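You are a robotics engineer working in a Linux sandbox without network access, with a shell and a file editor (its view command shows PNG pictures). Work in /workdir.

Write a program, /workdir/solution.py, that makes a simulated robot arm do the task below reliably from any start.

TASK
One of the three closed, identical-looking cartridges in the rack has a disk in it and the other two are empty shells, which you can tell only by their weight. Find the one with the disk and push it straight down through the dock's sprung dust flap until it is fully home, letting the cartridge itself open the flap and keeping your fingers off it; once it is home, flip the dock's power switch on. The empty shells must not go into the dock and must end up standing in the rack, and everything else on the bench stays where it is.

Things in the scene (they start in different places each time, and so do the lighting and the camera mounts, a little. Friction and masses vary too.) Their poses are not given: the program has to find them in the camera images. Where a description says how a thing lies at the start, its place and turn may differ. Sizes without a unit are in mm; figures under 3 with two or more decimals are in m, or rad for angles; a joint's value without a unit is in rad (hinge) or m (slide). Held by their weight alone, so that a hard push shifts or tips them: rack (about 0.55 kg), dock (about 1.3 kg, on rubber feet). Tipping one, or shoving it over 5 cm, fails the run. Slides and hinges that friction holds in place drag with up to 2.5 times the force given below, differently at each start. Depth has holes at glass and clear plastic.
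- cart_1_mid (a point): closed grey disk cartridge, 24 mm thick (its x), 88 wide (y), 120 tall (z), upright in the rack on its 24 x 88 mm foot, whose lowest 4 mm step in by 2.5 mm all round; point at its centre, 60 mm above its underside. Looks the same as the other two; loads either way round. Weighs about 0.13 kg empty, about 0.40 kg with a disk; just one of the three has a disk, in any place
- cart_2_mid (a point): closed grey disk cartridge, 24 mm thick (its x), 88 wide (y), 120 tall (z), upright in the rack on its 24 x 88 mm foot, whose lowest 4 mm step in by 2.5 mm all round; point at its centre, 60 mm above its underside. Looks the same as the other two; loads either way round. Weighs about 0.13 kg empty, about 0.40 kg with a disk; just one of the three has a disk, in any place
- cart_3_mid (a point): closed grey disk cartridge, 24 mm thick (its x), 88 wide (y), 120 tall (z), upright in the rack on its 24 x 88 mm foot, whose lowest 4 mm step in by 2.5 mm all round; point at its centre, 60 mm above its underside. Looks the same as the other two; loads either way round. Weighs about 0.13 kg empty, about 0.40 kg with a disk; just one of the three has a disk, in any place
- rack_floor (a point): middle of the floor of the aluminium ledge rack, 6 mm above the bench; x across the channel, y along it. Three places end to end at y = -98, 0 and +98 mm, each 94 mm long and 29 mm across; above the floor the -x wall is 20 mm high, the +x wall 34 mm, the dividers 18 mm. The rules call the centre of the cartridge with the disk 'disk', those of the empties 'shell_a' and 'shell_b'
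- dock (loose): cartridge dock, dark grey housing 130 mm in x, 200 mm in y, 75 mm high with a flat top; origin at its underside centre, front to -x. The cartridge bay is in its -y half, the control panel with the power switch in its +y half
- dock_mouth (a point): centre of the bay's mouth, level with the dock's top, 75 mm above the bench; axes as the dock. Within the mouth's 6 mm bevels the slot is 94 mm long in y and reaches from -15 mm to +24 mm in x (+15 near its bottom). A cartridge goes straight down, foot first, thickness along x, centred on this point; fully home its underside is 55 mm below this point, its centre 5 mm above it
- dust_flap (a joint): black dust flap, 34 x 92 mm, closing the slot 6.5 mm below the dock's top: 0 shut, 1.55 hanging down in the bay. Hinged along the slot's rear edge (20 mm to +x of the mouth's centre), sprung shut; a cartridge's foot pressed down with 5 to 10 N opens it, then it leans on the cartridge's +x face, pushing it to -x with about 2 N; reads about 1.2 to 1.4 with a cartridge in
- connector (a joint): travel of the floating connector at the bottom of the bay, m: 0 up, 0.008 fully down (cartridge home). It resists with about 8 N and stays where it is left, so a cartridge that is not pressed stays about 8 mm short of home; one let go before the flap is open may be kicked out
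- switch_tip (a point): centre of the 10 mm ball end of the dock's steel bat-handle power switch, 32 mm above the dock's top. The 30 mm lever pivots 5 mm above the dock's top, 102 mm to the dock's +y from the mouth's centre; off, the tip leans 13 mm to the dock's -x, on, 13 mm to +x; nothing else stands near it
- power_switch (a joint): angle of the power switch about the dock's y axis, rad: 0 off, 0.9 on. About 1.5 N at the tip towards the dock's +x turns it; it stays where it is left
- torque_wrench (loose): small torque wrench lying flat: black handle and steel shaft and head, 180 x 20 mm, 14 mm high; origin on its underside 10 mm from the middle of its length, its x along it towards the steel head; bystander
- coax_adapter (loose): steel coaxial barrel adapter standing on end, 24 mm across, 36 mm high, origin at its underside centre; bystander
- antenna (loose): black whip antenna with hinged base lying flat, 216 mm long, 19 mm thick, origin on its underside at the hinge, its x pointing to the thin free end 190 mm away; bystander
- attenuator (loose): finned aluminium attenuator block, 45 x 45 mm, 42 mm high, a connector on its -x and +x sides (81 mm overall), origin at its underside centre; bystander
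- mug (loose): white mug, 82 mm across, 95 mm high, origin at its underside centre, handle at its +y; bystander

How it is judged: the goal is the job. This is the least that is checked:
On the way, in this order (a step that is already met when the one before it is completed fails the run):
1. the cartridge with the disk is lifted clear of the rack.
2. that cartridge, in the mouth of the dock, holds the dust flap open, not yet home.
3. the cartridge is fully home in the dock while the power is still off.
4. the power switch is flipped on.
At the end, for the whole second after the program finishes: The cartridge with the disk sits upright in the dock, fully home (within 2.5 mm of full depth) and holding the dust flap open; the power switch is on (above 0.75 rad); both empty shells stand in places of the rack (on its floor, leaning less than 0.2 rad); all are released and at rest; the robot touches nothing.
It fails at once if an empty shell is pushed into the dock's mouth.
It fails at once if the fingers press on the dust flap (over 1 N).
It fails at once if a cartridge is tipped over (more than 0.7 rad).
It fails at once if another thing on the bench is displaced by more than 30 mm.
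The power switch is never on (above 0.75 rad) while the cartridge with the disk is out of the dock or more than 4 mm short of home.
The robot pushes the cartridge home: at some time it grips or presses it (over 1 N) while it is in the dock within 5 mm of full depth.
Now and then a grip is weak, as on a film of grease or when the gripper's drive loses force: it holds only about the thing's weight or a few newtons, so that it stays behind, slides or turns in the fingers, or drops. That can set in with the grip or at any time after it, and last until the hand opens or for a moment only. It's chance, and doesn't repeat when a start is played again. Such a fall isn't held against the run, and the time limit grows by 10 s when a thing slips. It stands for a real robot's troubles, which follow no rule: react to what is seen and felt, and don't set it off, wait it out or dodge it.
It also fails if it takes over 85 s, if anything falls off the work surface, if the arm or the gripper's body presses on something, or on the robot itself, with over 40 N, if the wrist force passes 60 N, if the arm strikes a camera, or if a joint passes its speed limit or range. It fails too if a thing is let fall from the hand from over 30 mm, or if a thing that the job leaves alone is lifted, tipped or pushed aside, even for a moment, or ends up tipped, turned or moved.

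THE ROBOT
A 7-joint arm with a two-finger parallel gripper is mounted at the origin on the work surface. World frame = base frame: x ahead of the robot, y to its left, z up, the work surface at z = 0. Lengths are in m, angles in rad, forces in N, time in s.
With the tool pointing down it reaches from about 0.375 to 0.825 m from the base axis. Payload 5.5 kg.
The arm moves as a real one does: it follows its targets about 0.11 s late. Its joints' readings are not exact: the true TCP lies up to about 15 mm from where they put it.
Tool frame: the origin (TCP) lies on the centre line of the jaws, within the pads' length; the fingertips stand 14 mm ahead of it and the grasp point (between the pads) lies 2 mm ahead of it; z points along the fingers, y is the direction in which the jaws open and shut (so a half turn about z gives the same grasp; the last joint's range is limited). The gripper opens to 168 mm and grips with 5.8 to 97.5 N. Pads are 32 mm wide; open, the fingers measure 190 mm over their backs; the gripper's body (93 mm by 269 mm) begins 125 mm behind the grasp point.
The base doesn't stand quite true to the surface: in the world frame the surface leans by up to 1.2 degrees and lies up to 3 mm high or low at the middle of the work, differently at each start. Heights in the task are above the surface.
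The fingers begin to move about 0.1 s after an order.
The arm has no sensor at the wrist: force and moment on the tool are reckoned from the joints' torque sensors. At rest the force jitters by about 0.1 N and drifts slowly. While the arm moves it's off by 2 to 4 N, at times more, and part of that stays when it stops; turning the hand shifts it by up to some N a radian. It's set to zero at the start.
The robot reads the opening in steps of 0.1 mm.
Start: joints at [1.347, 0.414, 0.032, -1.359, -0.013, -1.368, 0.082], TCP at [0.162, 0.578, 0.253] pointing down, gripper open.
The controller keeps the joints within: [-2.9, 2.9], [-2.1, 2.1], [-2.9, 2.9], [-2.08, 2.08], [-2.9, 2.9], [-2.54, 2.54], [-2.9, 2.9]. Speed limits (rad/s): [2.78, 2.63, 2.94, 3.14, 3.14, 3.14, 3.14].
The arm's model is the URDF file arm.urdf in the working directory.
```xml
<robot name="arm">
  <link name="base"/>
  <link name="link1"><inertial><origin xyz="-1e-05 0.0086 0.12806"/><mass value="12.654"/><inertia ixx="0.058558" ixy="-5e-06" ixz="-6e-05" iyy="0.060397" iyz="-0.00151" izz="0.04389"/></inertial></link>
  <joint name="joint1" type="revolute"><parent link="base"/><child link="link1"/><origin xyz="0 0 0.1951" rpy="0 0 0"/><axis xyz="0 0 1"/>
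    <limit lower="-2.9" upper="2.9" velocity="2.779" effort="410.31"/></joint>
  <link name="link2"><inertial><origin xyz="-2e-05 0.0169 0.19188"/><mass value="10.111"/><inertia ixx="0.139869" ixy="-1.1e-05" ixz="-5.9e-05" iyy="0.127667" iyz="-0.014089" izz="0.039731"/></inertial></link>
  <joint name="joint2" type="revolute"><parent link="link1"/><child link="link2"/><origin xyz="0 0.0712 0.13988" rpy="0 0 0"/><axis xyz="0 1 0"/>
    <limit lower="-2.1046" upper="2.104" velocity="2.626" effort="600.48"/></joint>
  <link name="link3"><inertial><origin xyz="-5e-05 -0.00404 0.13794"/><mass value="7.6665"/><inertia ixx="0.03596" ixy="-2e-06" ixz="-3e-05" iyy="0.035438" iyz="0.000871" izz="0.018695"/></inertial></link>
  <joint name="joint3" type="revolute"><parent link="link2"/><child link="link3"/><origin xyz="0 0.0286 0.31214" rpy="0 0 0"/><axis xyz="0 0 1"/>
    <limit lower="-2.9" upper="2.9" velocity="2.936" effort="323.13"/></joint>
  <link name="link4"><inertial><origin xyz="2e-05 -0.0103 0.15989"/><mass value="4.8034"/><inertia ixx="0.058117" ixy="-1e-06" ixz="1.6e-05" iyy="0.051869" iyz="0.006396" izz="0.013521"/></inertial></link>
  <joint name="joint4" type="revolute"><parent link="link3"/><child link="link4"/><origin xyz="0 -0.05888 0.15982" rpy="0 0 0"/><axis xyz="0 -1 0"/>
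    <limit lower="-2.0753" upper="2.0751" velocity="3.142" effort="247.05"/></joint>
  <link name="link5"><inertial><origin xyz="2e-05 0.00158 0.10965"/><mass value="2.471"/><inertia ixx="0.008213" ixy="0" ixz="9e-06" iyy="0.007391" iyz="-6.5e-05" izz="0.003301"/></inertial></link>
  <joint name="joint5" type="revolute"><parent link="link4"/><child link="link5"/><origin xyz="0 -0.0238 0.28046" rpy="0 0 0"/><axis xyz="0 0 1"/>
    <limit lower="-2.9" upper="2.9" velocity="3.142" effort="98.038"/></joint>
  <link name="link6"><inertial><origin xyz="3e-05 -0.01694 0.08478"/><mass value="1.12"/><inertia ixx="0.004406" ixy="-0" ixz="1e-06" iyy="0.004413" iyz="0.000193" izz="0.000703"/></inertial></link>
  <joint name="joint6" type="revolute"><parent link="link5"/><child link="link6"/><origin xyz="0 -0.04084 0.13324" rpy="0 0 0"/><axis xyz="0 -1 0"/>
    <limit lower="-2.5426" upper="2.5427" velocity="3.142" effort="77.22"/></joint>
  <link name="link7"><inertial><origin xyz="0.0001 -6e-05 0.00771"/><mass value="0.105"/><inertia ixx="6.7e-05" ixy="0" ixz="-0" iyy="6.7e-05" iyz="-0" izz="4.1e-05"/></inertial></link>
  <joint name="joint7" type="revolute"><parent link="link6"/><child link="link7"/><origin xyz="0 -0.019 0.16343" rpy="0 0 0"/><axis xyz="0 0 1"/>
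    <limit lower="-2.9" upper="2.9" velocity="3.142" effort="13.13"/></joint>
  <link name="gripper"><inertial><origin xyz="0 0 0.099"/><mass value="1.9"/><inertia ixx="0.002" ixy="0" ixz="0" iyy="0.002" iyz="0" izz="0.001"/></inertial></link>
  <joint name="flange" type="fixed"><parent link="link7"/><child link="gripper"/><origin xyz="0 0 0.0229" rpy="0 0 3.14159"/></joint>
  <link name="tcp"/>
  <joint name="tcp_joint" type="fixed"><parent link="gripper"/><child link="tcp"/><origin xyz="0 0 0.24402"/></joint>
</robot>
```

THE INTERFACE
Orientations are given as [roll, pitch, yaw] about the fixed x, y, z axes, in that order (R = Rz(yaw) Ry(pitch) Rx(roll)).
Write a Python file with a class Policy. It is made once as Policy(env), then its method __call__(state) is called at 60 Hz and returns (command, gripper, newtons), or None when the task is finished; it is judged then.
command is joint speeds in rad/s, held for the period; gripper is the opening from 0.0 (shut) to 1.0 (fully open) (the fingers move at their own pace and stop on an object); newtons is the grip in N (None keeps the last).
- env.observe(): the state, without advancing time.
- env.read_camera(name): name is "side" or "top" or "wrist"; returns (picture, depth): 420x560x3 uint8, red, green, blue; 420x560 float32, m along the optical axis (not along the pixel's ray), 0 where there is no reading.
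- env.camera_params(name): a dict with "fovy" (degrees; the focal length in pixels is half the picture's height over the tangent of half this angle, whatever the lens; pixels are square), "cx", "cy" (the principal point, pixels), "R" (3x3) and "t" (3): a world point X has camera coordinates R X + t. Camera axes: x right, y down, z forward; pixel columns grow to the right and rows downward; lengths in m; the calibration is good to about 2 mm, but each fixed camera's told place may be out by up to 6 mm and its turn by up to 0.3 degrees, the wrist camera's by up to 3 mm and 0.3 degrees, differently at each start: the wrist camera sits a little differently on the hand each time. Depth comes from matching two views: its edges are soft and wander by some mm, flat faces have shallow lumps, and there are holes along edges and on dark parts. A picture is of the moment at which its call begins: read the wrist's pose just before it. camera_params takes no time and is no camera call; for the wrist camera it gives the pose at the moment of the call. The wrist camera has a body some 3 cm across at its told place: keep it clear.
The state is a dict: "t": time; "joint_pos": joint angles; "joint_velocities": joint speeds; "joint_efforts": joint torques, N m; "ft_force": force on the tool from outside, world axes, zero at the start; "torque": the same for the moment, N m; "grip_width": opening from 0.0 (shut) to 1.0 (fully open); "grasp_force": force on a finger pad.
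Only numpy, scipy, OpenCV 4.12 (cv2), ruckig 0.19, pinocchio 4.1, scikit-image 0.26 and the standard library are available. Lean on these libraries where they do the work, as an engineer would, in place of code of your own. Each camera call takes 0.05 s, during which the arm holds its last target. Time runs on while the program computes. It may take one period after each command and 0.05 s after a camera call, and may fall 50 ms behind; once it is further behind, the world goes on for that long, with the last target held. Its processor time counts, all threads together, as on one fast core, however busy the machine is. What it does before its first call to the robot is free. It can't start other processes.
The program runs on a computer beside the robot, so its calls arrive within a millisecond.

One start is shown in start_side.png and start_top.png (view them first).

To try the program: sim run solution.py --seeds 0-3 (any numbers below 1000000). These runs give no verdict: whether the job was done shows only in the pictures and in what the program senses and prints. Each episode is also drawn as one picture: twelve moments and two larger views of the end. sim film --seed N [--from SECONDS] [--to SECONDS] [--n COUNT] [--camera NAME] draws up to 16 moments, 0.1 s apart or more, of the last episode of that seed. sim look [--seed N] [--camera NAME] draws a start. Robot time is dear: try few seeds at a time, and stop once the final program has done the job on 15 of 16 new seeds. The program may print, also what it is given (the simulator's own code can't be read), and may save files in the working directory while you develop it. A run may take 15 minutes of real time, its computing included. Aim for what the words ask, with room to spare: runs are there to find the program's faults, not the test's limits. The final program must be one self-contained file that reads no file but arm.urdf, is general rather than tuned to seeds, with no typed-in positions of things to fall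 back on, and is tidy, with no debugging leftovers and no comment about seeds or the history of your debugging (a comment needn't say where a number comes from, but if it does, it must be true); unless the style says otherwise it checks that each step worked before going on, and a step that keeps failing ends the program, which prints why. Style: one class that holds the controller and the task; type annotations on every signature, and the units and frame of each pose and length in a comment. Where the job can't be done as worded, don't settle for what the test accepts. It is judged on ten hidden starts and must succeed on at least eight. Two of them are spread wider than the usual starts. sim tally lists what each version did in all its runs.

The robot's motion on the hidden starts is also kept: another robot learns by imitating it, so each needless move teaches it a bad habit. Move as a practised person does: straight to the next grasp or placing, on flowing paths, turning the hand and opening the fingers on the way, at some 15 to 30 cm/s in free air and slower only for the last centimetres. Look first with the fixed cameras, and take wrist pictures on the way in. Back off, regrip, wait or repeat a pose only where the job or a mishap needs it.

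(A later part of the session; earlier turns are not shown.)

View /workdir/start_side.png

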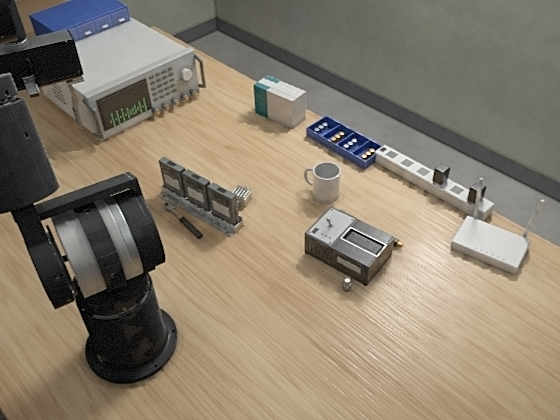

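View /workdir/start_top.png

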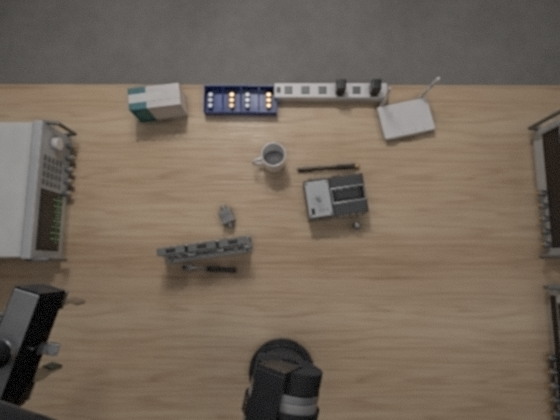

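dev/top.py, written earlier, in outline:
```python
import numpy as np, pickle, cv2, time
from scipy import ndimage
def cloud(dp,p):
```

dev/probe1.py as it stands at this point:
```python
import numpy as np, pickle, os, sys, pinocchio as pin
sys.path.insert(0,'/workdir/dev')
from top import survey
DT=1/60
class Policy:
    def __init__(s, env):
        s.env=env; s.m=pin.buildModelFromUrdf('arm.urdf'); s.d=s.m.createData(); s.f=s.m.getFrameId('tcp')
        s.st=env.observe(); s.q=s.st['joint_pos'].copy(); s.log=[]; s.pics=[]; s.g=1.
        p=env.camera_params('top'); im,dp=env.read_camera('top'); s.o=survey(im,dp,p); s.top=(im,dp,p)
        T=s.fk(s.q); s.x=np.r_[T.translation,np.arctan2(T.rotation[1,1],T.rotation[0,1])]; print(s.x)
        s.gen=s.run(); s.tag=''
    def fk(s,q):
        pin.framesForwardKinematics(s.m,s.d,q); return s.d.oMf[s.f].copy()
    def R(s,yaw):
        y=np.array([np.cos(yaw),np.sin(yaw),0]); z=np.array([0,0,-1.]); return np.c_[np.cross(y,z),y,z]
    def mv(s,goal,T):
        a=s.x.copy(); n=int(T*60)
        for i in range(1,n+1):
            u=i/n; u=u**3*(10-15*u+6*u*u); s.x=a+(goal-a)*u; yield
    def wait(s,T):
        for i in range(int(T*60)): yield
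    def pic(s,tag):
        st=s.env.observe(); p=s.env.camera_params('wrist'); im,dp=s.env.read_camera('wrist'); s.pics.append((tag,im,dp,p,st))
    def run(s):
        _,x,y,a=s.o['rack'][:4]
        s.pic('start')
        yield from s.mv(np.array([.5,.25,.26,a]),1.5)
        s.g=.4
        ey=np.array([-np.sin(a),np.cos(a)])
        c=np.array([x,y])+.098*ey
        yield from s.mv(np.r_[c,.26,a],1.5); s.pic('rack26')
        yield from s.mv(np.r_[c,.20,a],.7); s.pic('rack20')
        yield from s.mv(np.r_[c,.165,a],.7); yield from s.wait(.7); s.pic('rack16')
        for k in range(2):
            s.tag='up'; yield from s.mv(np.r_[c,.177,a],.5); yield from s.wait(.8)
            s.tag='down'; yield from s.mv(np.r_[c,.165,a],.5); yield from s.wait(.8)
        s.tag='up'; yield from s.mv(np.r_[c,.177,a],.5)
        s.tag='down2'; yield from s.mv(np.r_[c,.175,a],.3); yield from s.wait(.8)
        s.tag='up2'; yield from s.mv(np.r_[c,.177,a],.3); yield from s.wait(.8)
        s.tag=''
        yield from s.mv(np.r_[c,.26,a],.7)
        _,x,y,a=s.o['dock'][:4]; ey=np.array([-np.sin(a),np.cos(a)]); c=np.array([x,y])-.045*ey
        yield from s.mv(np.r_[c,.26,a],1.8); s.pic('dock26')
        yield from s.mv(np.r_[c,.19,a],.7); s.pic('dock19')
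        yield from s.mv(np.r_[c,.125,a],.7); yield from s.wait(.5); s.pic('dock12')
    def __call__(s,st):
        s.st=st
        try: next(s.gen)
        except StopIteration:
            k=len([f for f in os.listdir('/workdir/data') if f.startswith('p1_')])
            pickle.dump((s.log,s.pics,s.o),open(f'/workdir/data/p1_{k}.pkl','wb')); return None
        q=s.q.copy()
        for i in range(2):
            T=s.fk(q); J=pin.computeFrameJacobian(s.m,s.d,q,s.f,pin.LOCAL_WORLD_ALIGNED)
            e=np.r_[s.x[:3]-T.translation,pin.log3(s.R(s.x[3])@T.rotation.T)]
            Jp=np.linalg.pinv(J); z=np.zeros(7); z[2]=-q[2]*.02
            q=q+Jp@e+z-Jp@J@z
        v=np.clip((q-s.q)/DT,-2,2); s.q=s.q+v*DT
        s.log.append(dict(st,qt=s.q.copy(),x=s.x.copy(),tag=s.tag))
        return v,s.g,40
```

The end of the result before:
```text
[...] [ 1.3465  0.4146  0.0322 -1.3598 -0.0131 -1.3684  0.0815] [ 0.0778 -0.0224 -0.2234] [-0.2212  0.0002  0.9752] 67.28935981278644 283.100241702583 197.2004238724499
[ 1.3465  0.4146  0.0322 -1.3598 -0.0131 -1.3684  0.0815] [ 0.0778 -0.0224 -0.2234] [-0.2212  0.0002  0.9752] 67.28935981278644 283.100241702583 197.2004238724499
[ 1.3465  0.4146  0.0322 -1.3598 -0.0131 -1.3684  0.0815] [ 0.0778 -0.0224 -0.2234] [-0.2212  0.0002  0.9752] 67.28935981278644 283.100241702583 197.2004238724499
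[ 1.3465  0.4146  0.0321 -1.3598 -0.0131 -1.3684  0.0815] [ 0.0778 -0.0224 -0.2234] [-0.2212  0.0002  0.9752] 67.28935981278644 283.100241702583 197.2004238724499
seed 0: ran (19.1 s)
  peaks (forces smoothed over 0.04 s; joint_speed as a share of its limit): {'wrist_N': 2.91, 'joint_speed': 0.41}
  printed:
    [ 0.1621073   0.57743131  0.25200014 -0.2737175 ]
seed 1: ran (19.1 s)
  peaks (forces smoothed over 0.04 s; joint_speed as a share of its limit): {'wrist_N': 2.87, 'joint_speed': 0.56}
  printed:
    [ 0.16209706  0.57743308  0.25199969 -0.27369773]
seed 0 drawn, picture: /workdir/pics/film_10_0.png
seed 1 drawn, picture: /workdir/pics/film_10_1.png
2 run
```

```bash
cd /workdir; cat > dev/v1.py <<'E'
import numpy as np, pickle, cv2, sys
sys.path.insert(0,'dev')
from top import cloud
import matplotlib; matplotlib.use('Agg'); import matplotlib.pyplot as plt
fig,ax=plt.subplots(4,1,figsize=(18,12))
for k in range(2):
    log,pics,o=pickle.load(open(f'data/p1_{k}.pkl','rb'))
    rows=[]
    for tag,im,dp,p,st in pics[1:]:
        X=cloud(dp,p); h=cv2.applyColorMap(np.clip((X[...,2]+.02)/.17*255,0,255).astype(np.uint8),cv2.COLORMAP_TURBO); h[dp==0]=0
        rows.append(np.hstack([im[:320,:,::-1],h[:320]]))
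    cv2.imwrite(f'pics/w{k}.png',np.hstack([np.vstack(rows[:3]),np.vstack(rows[3:])]))
    t=np.array([l['t'] for l in log]);F=np.array([l['ft_force'] for l in log])
    ax[2*k].plot(t,F);ax[2*k].grid();ax[2*k].plot(t,np.array([l['x'][2] for l in log])*20,'k')
    ax[2*k+1].plot(t,np.array([l['qt']-l['joint_pos'] for l in log]));ax[2*k+1].set_ylim(-.003,.003);ax[2*k+1].grid()
plt.tight_layout();plt.savefig('pics/f.png')
E
python3 dev/v1.py
```

```text
Traceback (most recent call last):
  File "/workdir/dev/v1.py", line 4, in <module>
    import matplotlib; matplotlib.use('Agg'); import matplotlib.pyplot as plt
    ^^^^^^^^^^^^^^^^^
ModuleNotFoundError: No module named 'matplotlib'
```

```bash
cd /workdir; cat > dev/plot.py <<'E'
import numpy as np, cv2
COL=[(0,0,220),(0,150,0),(220,0,0),(0,0,0),(200,0,200),(0,160,200),(180,180,0),(120,120,120)]
def plot(t,Y,lo=None,hi=None,W=1600,H=280,title=''):
    Y=np.asarray(Y,float).reshape(len(t),-1)
    lo=np.nanmin(Y) if lo is None else lo; hi=np.nanmax(Y) if hi is None else hi
    im=np.full((H,W,3),255,np.uint8)
    fx=lambda x:(60+(x-t[0])/(t[-1]-t[0])*(W-70)); fy=lambda y:(H-18-(np.clip(y,lo,hi)-lo)/(hi-lo+1e-12)*(H-26))
    def ticks(a,b,n):
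        s=10**np.floor(np.log10((b-a)/n)); s*=min(m for m in (1,2,5,10) if (b-a)/(s*m)<=n); return np.arange(np.ceil(a/s)*s,b+1e-9,s)
    for x in ticks(t[0],t[-1],30):
        cv2.line(im,(int(fx(x)),0),(int(fx(x)),H-16),(225,)*3); cv2.putText(im,f'{x:.4g}',(int(fx(x))-8,H-4),0,.4,(0,0,0))
    for y in ticks(lo,hi,10):
        cv2.line(im,(58,int(fy(y))),(W,int(fy(y))),(225,)*3); cv2.putText(im,f'{round(y,8):.4g}',(2,int(fy(y))+4),0,.4,(0,0,0))
    for i in range(Y.shape[1]): cv2.polylines(im,[np.c_[fx(t),fy(Y[:,i])].astype(np.int32)],False,COL[i%8],1,cv2.LINE_AA)
    cv2.putText(im,title,(70,16),0,.5,(0,0,0)); return im
E
cat > dev/v1.py <<'E'
import numpy as np, pickle, cv2, sys
sys.path.insert(0,'dev')
from top import cloud
from plot import plot
P=[]
for k in range(2):
    log,pics,o=pickle.load(open(f'data/p1_{k}.pkl','rb'))
    rows=[]
    for tag,im,dp,p,st in pics[1:]:
        X=cloud(dp,p); h=cv2.applyColorMap(np.clip((X[...,2]+.02)/.17*255,0,255).astype(np.uint8),cv2.COLORMAP_TURBO); h[dp==0]=0
        rows.append(np.hstack([im[:320,:,::-1],h[:320]]))
    cv2.imwrite(f'pics/w{k}.png',np.hstack([np.vstack(rows[:3]),np.vstack(rows[3:])]))
    t=np.array([l['t'] for l in log]);F=np.array([l['ft_force'] for l in log])
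    P.append(plot(t,np.c_[F,np.array([l['x'][2] for l in log])*100-17],-3,3,H=350))
    P.append(plot(t,np.array([l['qt']-l['joint_pos'] for l in log]),-.003,.003))
cv2.imwrite('pics/f.png',np.vstack(P))
E
python3 dev/v1.py
```

View /workdir/pics/w0.png

View /workdir/pics/f.png

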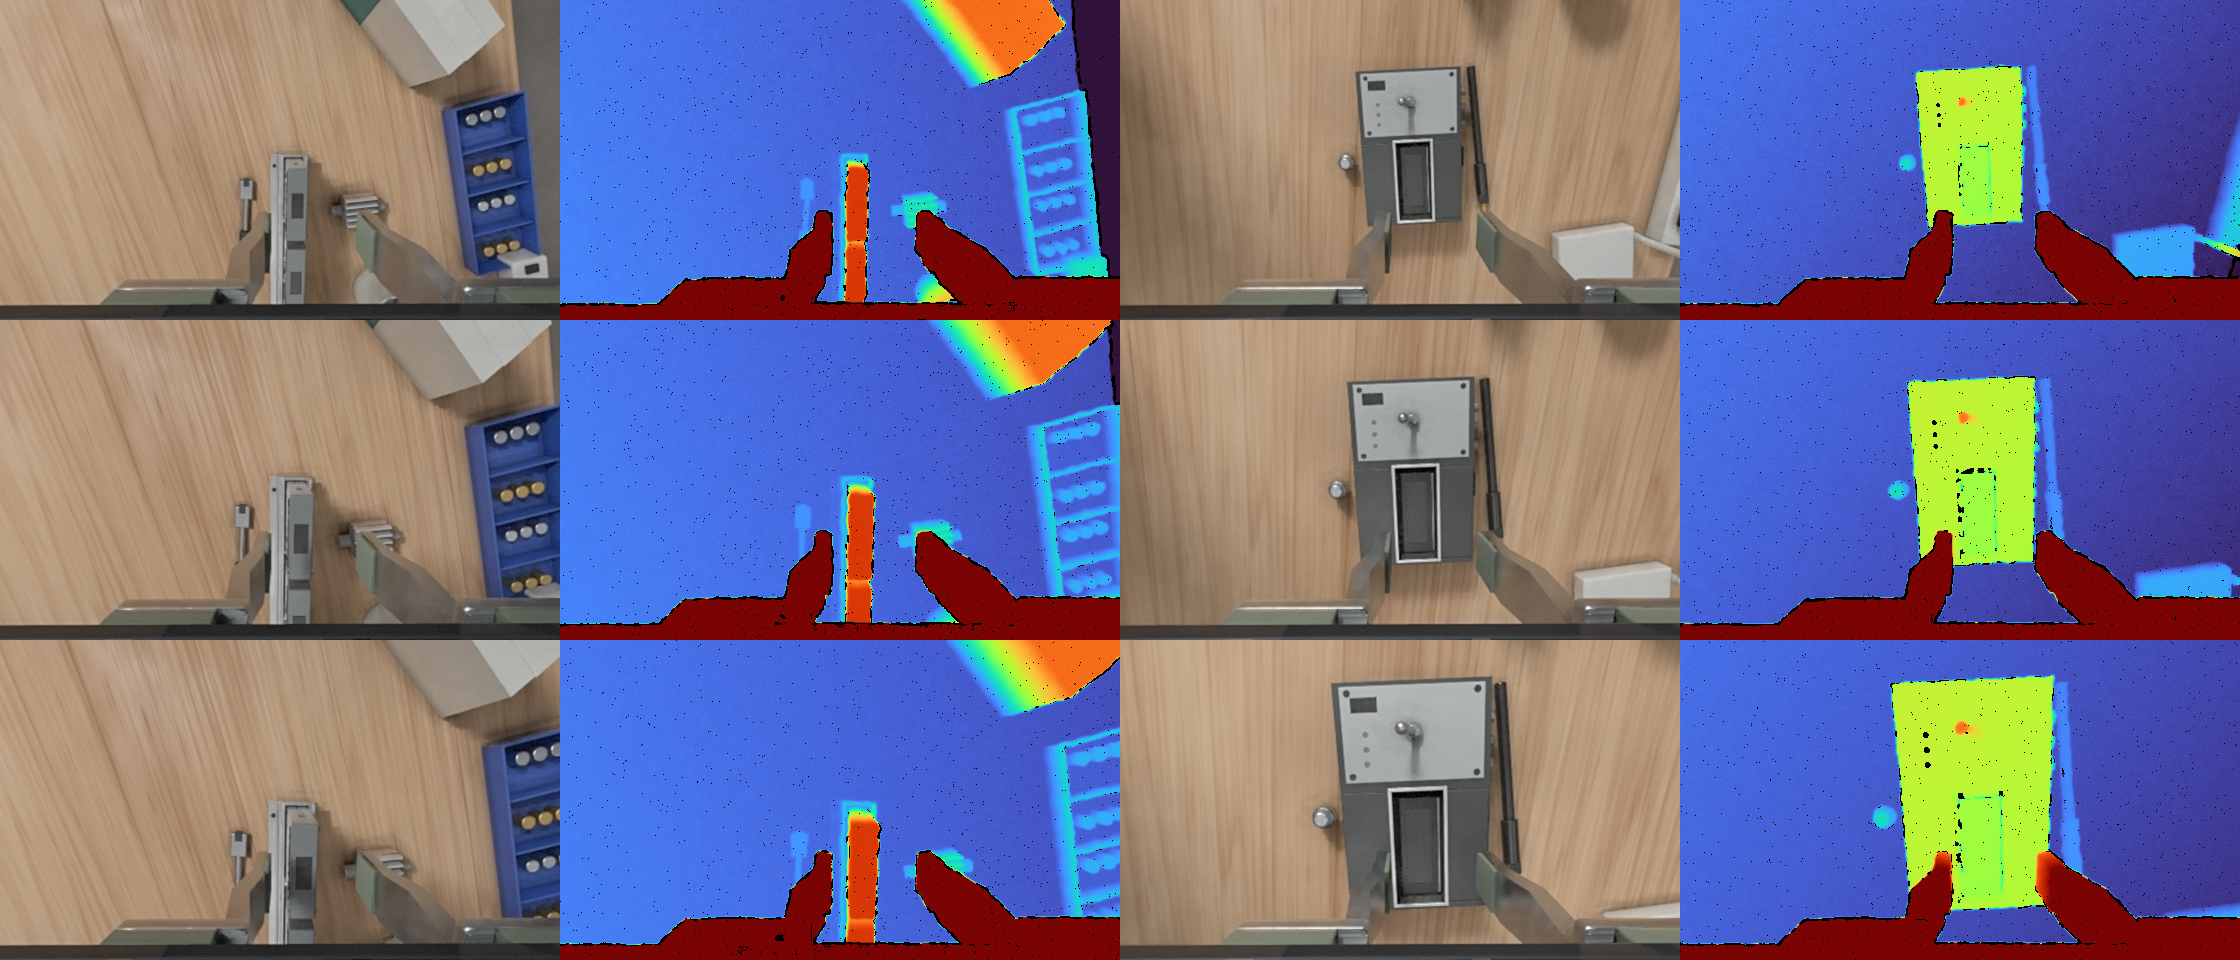

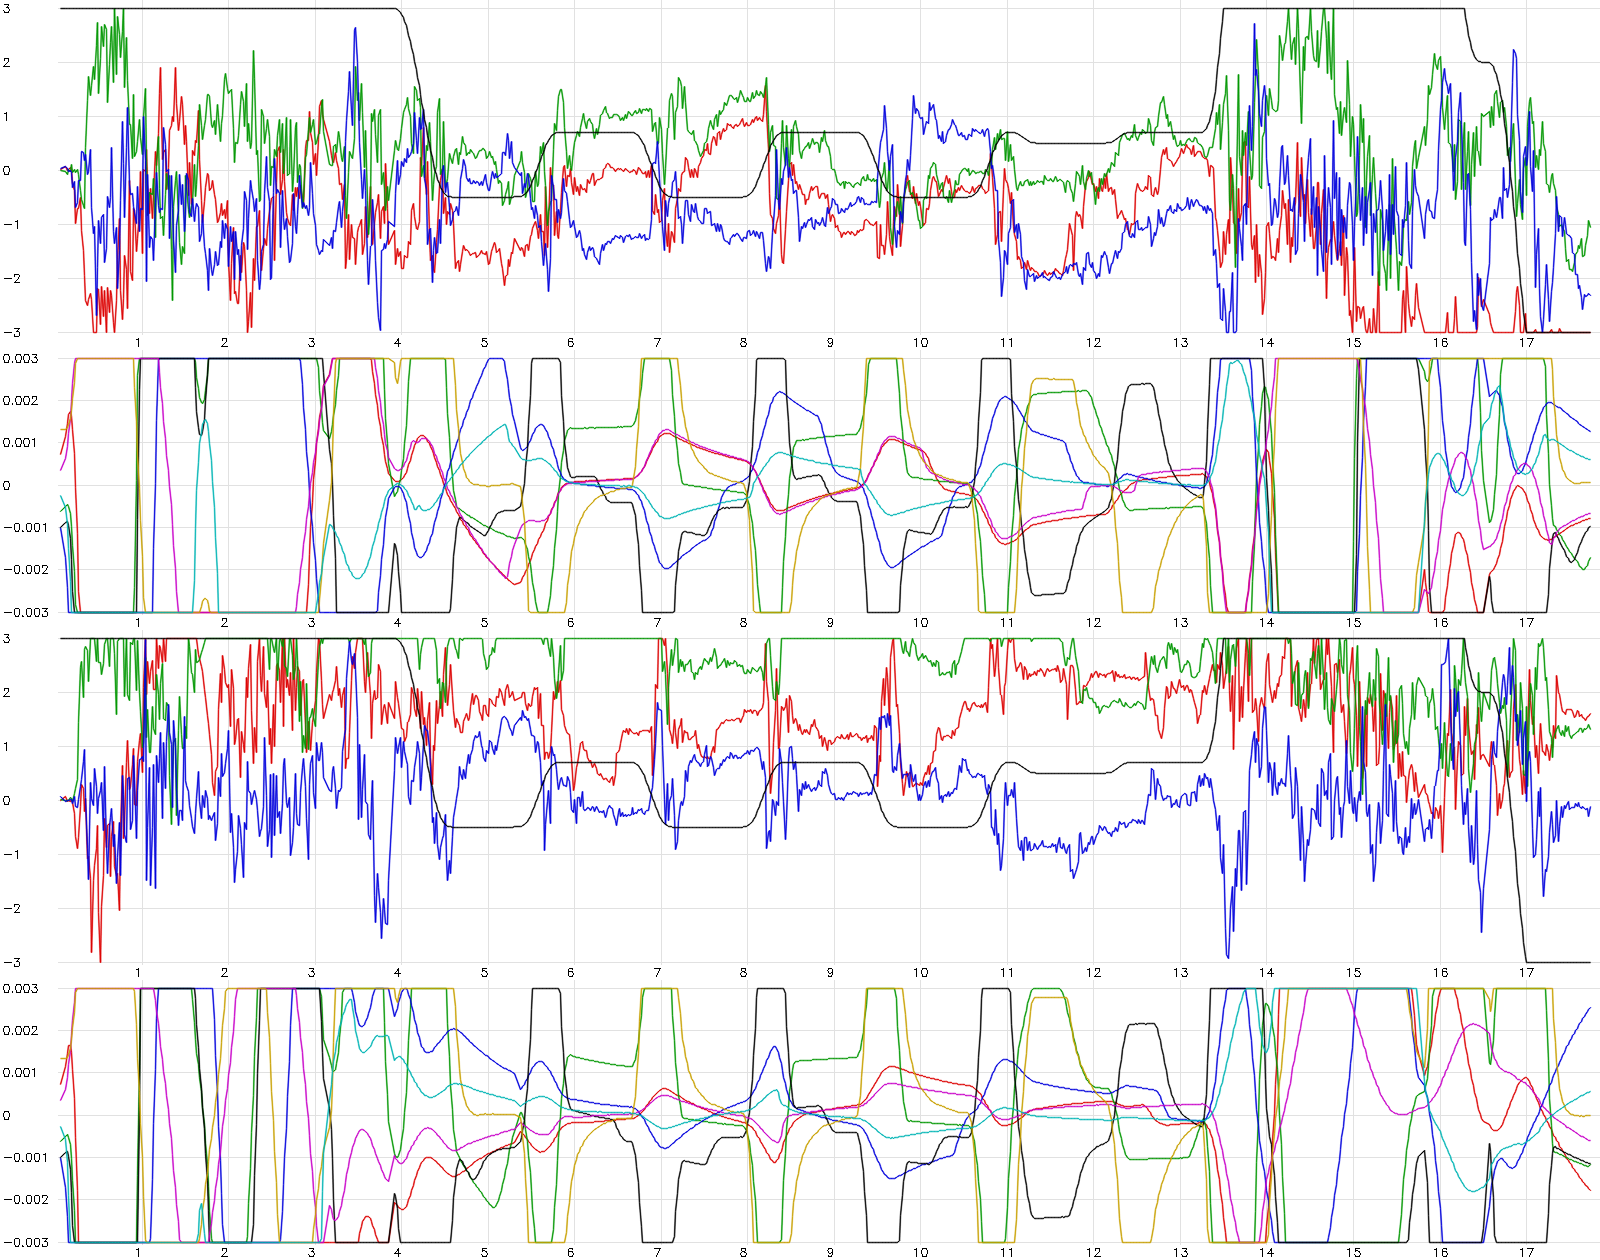

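```bash
cd /workdir; cat > dev/v2.py <<'E'
import numpy as np, pickle, cv2, sys, pinocchio as pin
sys.path.insert(0,'dev')
from plot import plot
np.set_printoptions(precision=3,suppress=True,linewidth=150)
m=pin.buildModelFromUrdf('arm.urdf');D=m.createData();f=m.getFrameId('tcp')
k=int(sys.argv[1])
log,pics,o=pickle.load(open(f'data/p1_{k}.pkl','rb'))
t=np.array([l['t'] for l in log]);W=np.array([np.r_[l['ft_force'],l['torque']] for l in log])
q=np.array([l['joint_pos'] for l in log]);v=np.array([l['joint_velocities'] for l in log]);E=np.array([l['joint_efforts'] for l in log])
J=np.array([pin.computeFrameJacobian(m,D,x,f,pin.LOCAL_WORLD_ALIGNED).copy() for x in q])
a=np.gradient(v,axis=0)*60
G=np.array([pin.rnea(m,D,x,y,z*0).copy() for x,y,z in zip(q,v,a)])
tau=np.einsum('nij,ni->nj',J,W); R=-(E-G); R-=R[0]
s=(t>3.5)&(t<14)
P=[plot(t[s],W[s,:3],title='F'),plot(t[s],W[s,3:],title='M')]
for j in (1,3,5): P.append(plot(t[s],np.c_[tau[s,j],R[s,j],v[s,j]*10],title=f'joint{j+1} JtW, effort-g, v'))
cv2.imwrite('pics/f.png',np.vstack(P))
print(J[400]); print(q[400]); print(np.corrcoef(W[s].T)); print(W[s].std(0), tau[s].std(0),R[s].std(0))
E
python3 dev/v2.py 0
```

View /workdir/pics/f.png

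```text
[[-0.226 -0.145 -0.145  0.495 -0.177  0.396  0.   ]
 [ 0.642 -0.061  0.635  0.21   0.376  0.168 -0.   ]
 [ 0.    -0.679 -0.084  0.4   -0.058  0.001  0.   ]
 [ 0.    -0.391  0.544  0.391  0.889  0.391  0.002]
 [ 0.     0.92   0.231 -0.92   0.378 -0.92   0.001]
 [ 1.     0.     0.807 -0.    -0.26   0.    -1.   ]]
[ 0.402  0.633  0.    -1.201 -0.    -1.306 -0.916]
[[ 1.     0.408 -0.072  0.403 -0.97  -0.791]
 [ 0.408  1.    -0.104  0.976 -0.432 -0.856]
 [-0.072 -0.104  1.     0.061  0.27   0.125]
 [ 0.403  0.976  0.061  1.    -0.383 -0.846]
 [-0.97  -0.432  0.27  -0.383  1.     0.8  ]
 [-0.791 -0.856  0.125 -0.846  0.8    1.   ]]
[0.751 0.628 0.908 0.105 0.133 0.037] [0.348 0.635 0.405 0.652 0.312 0.496 0.037] [12.693 19.213 10.88   9.546  2.551  3.697  0.394]
```

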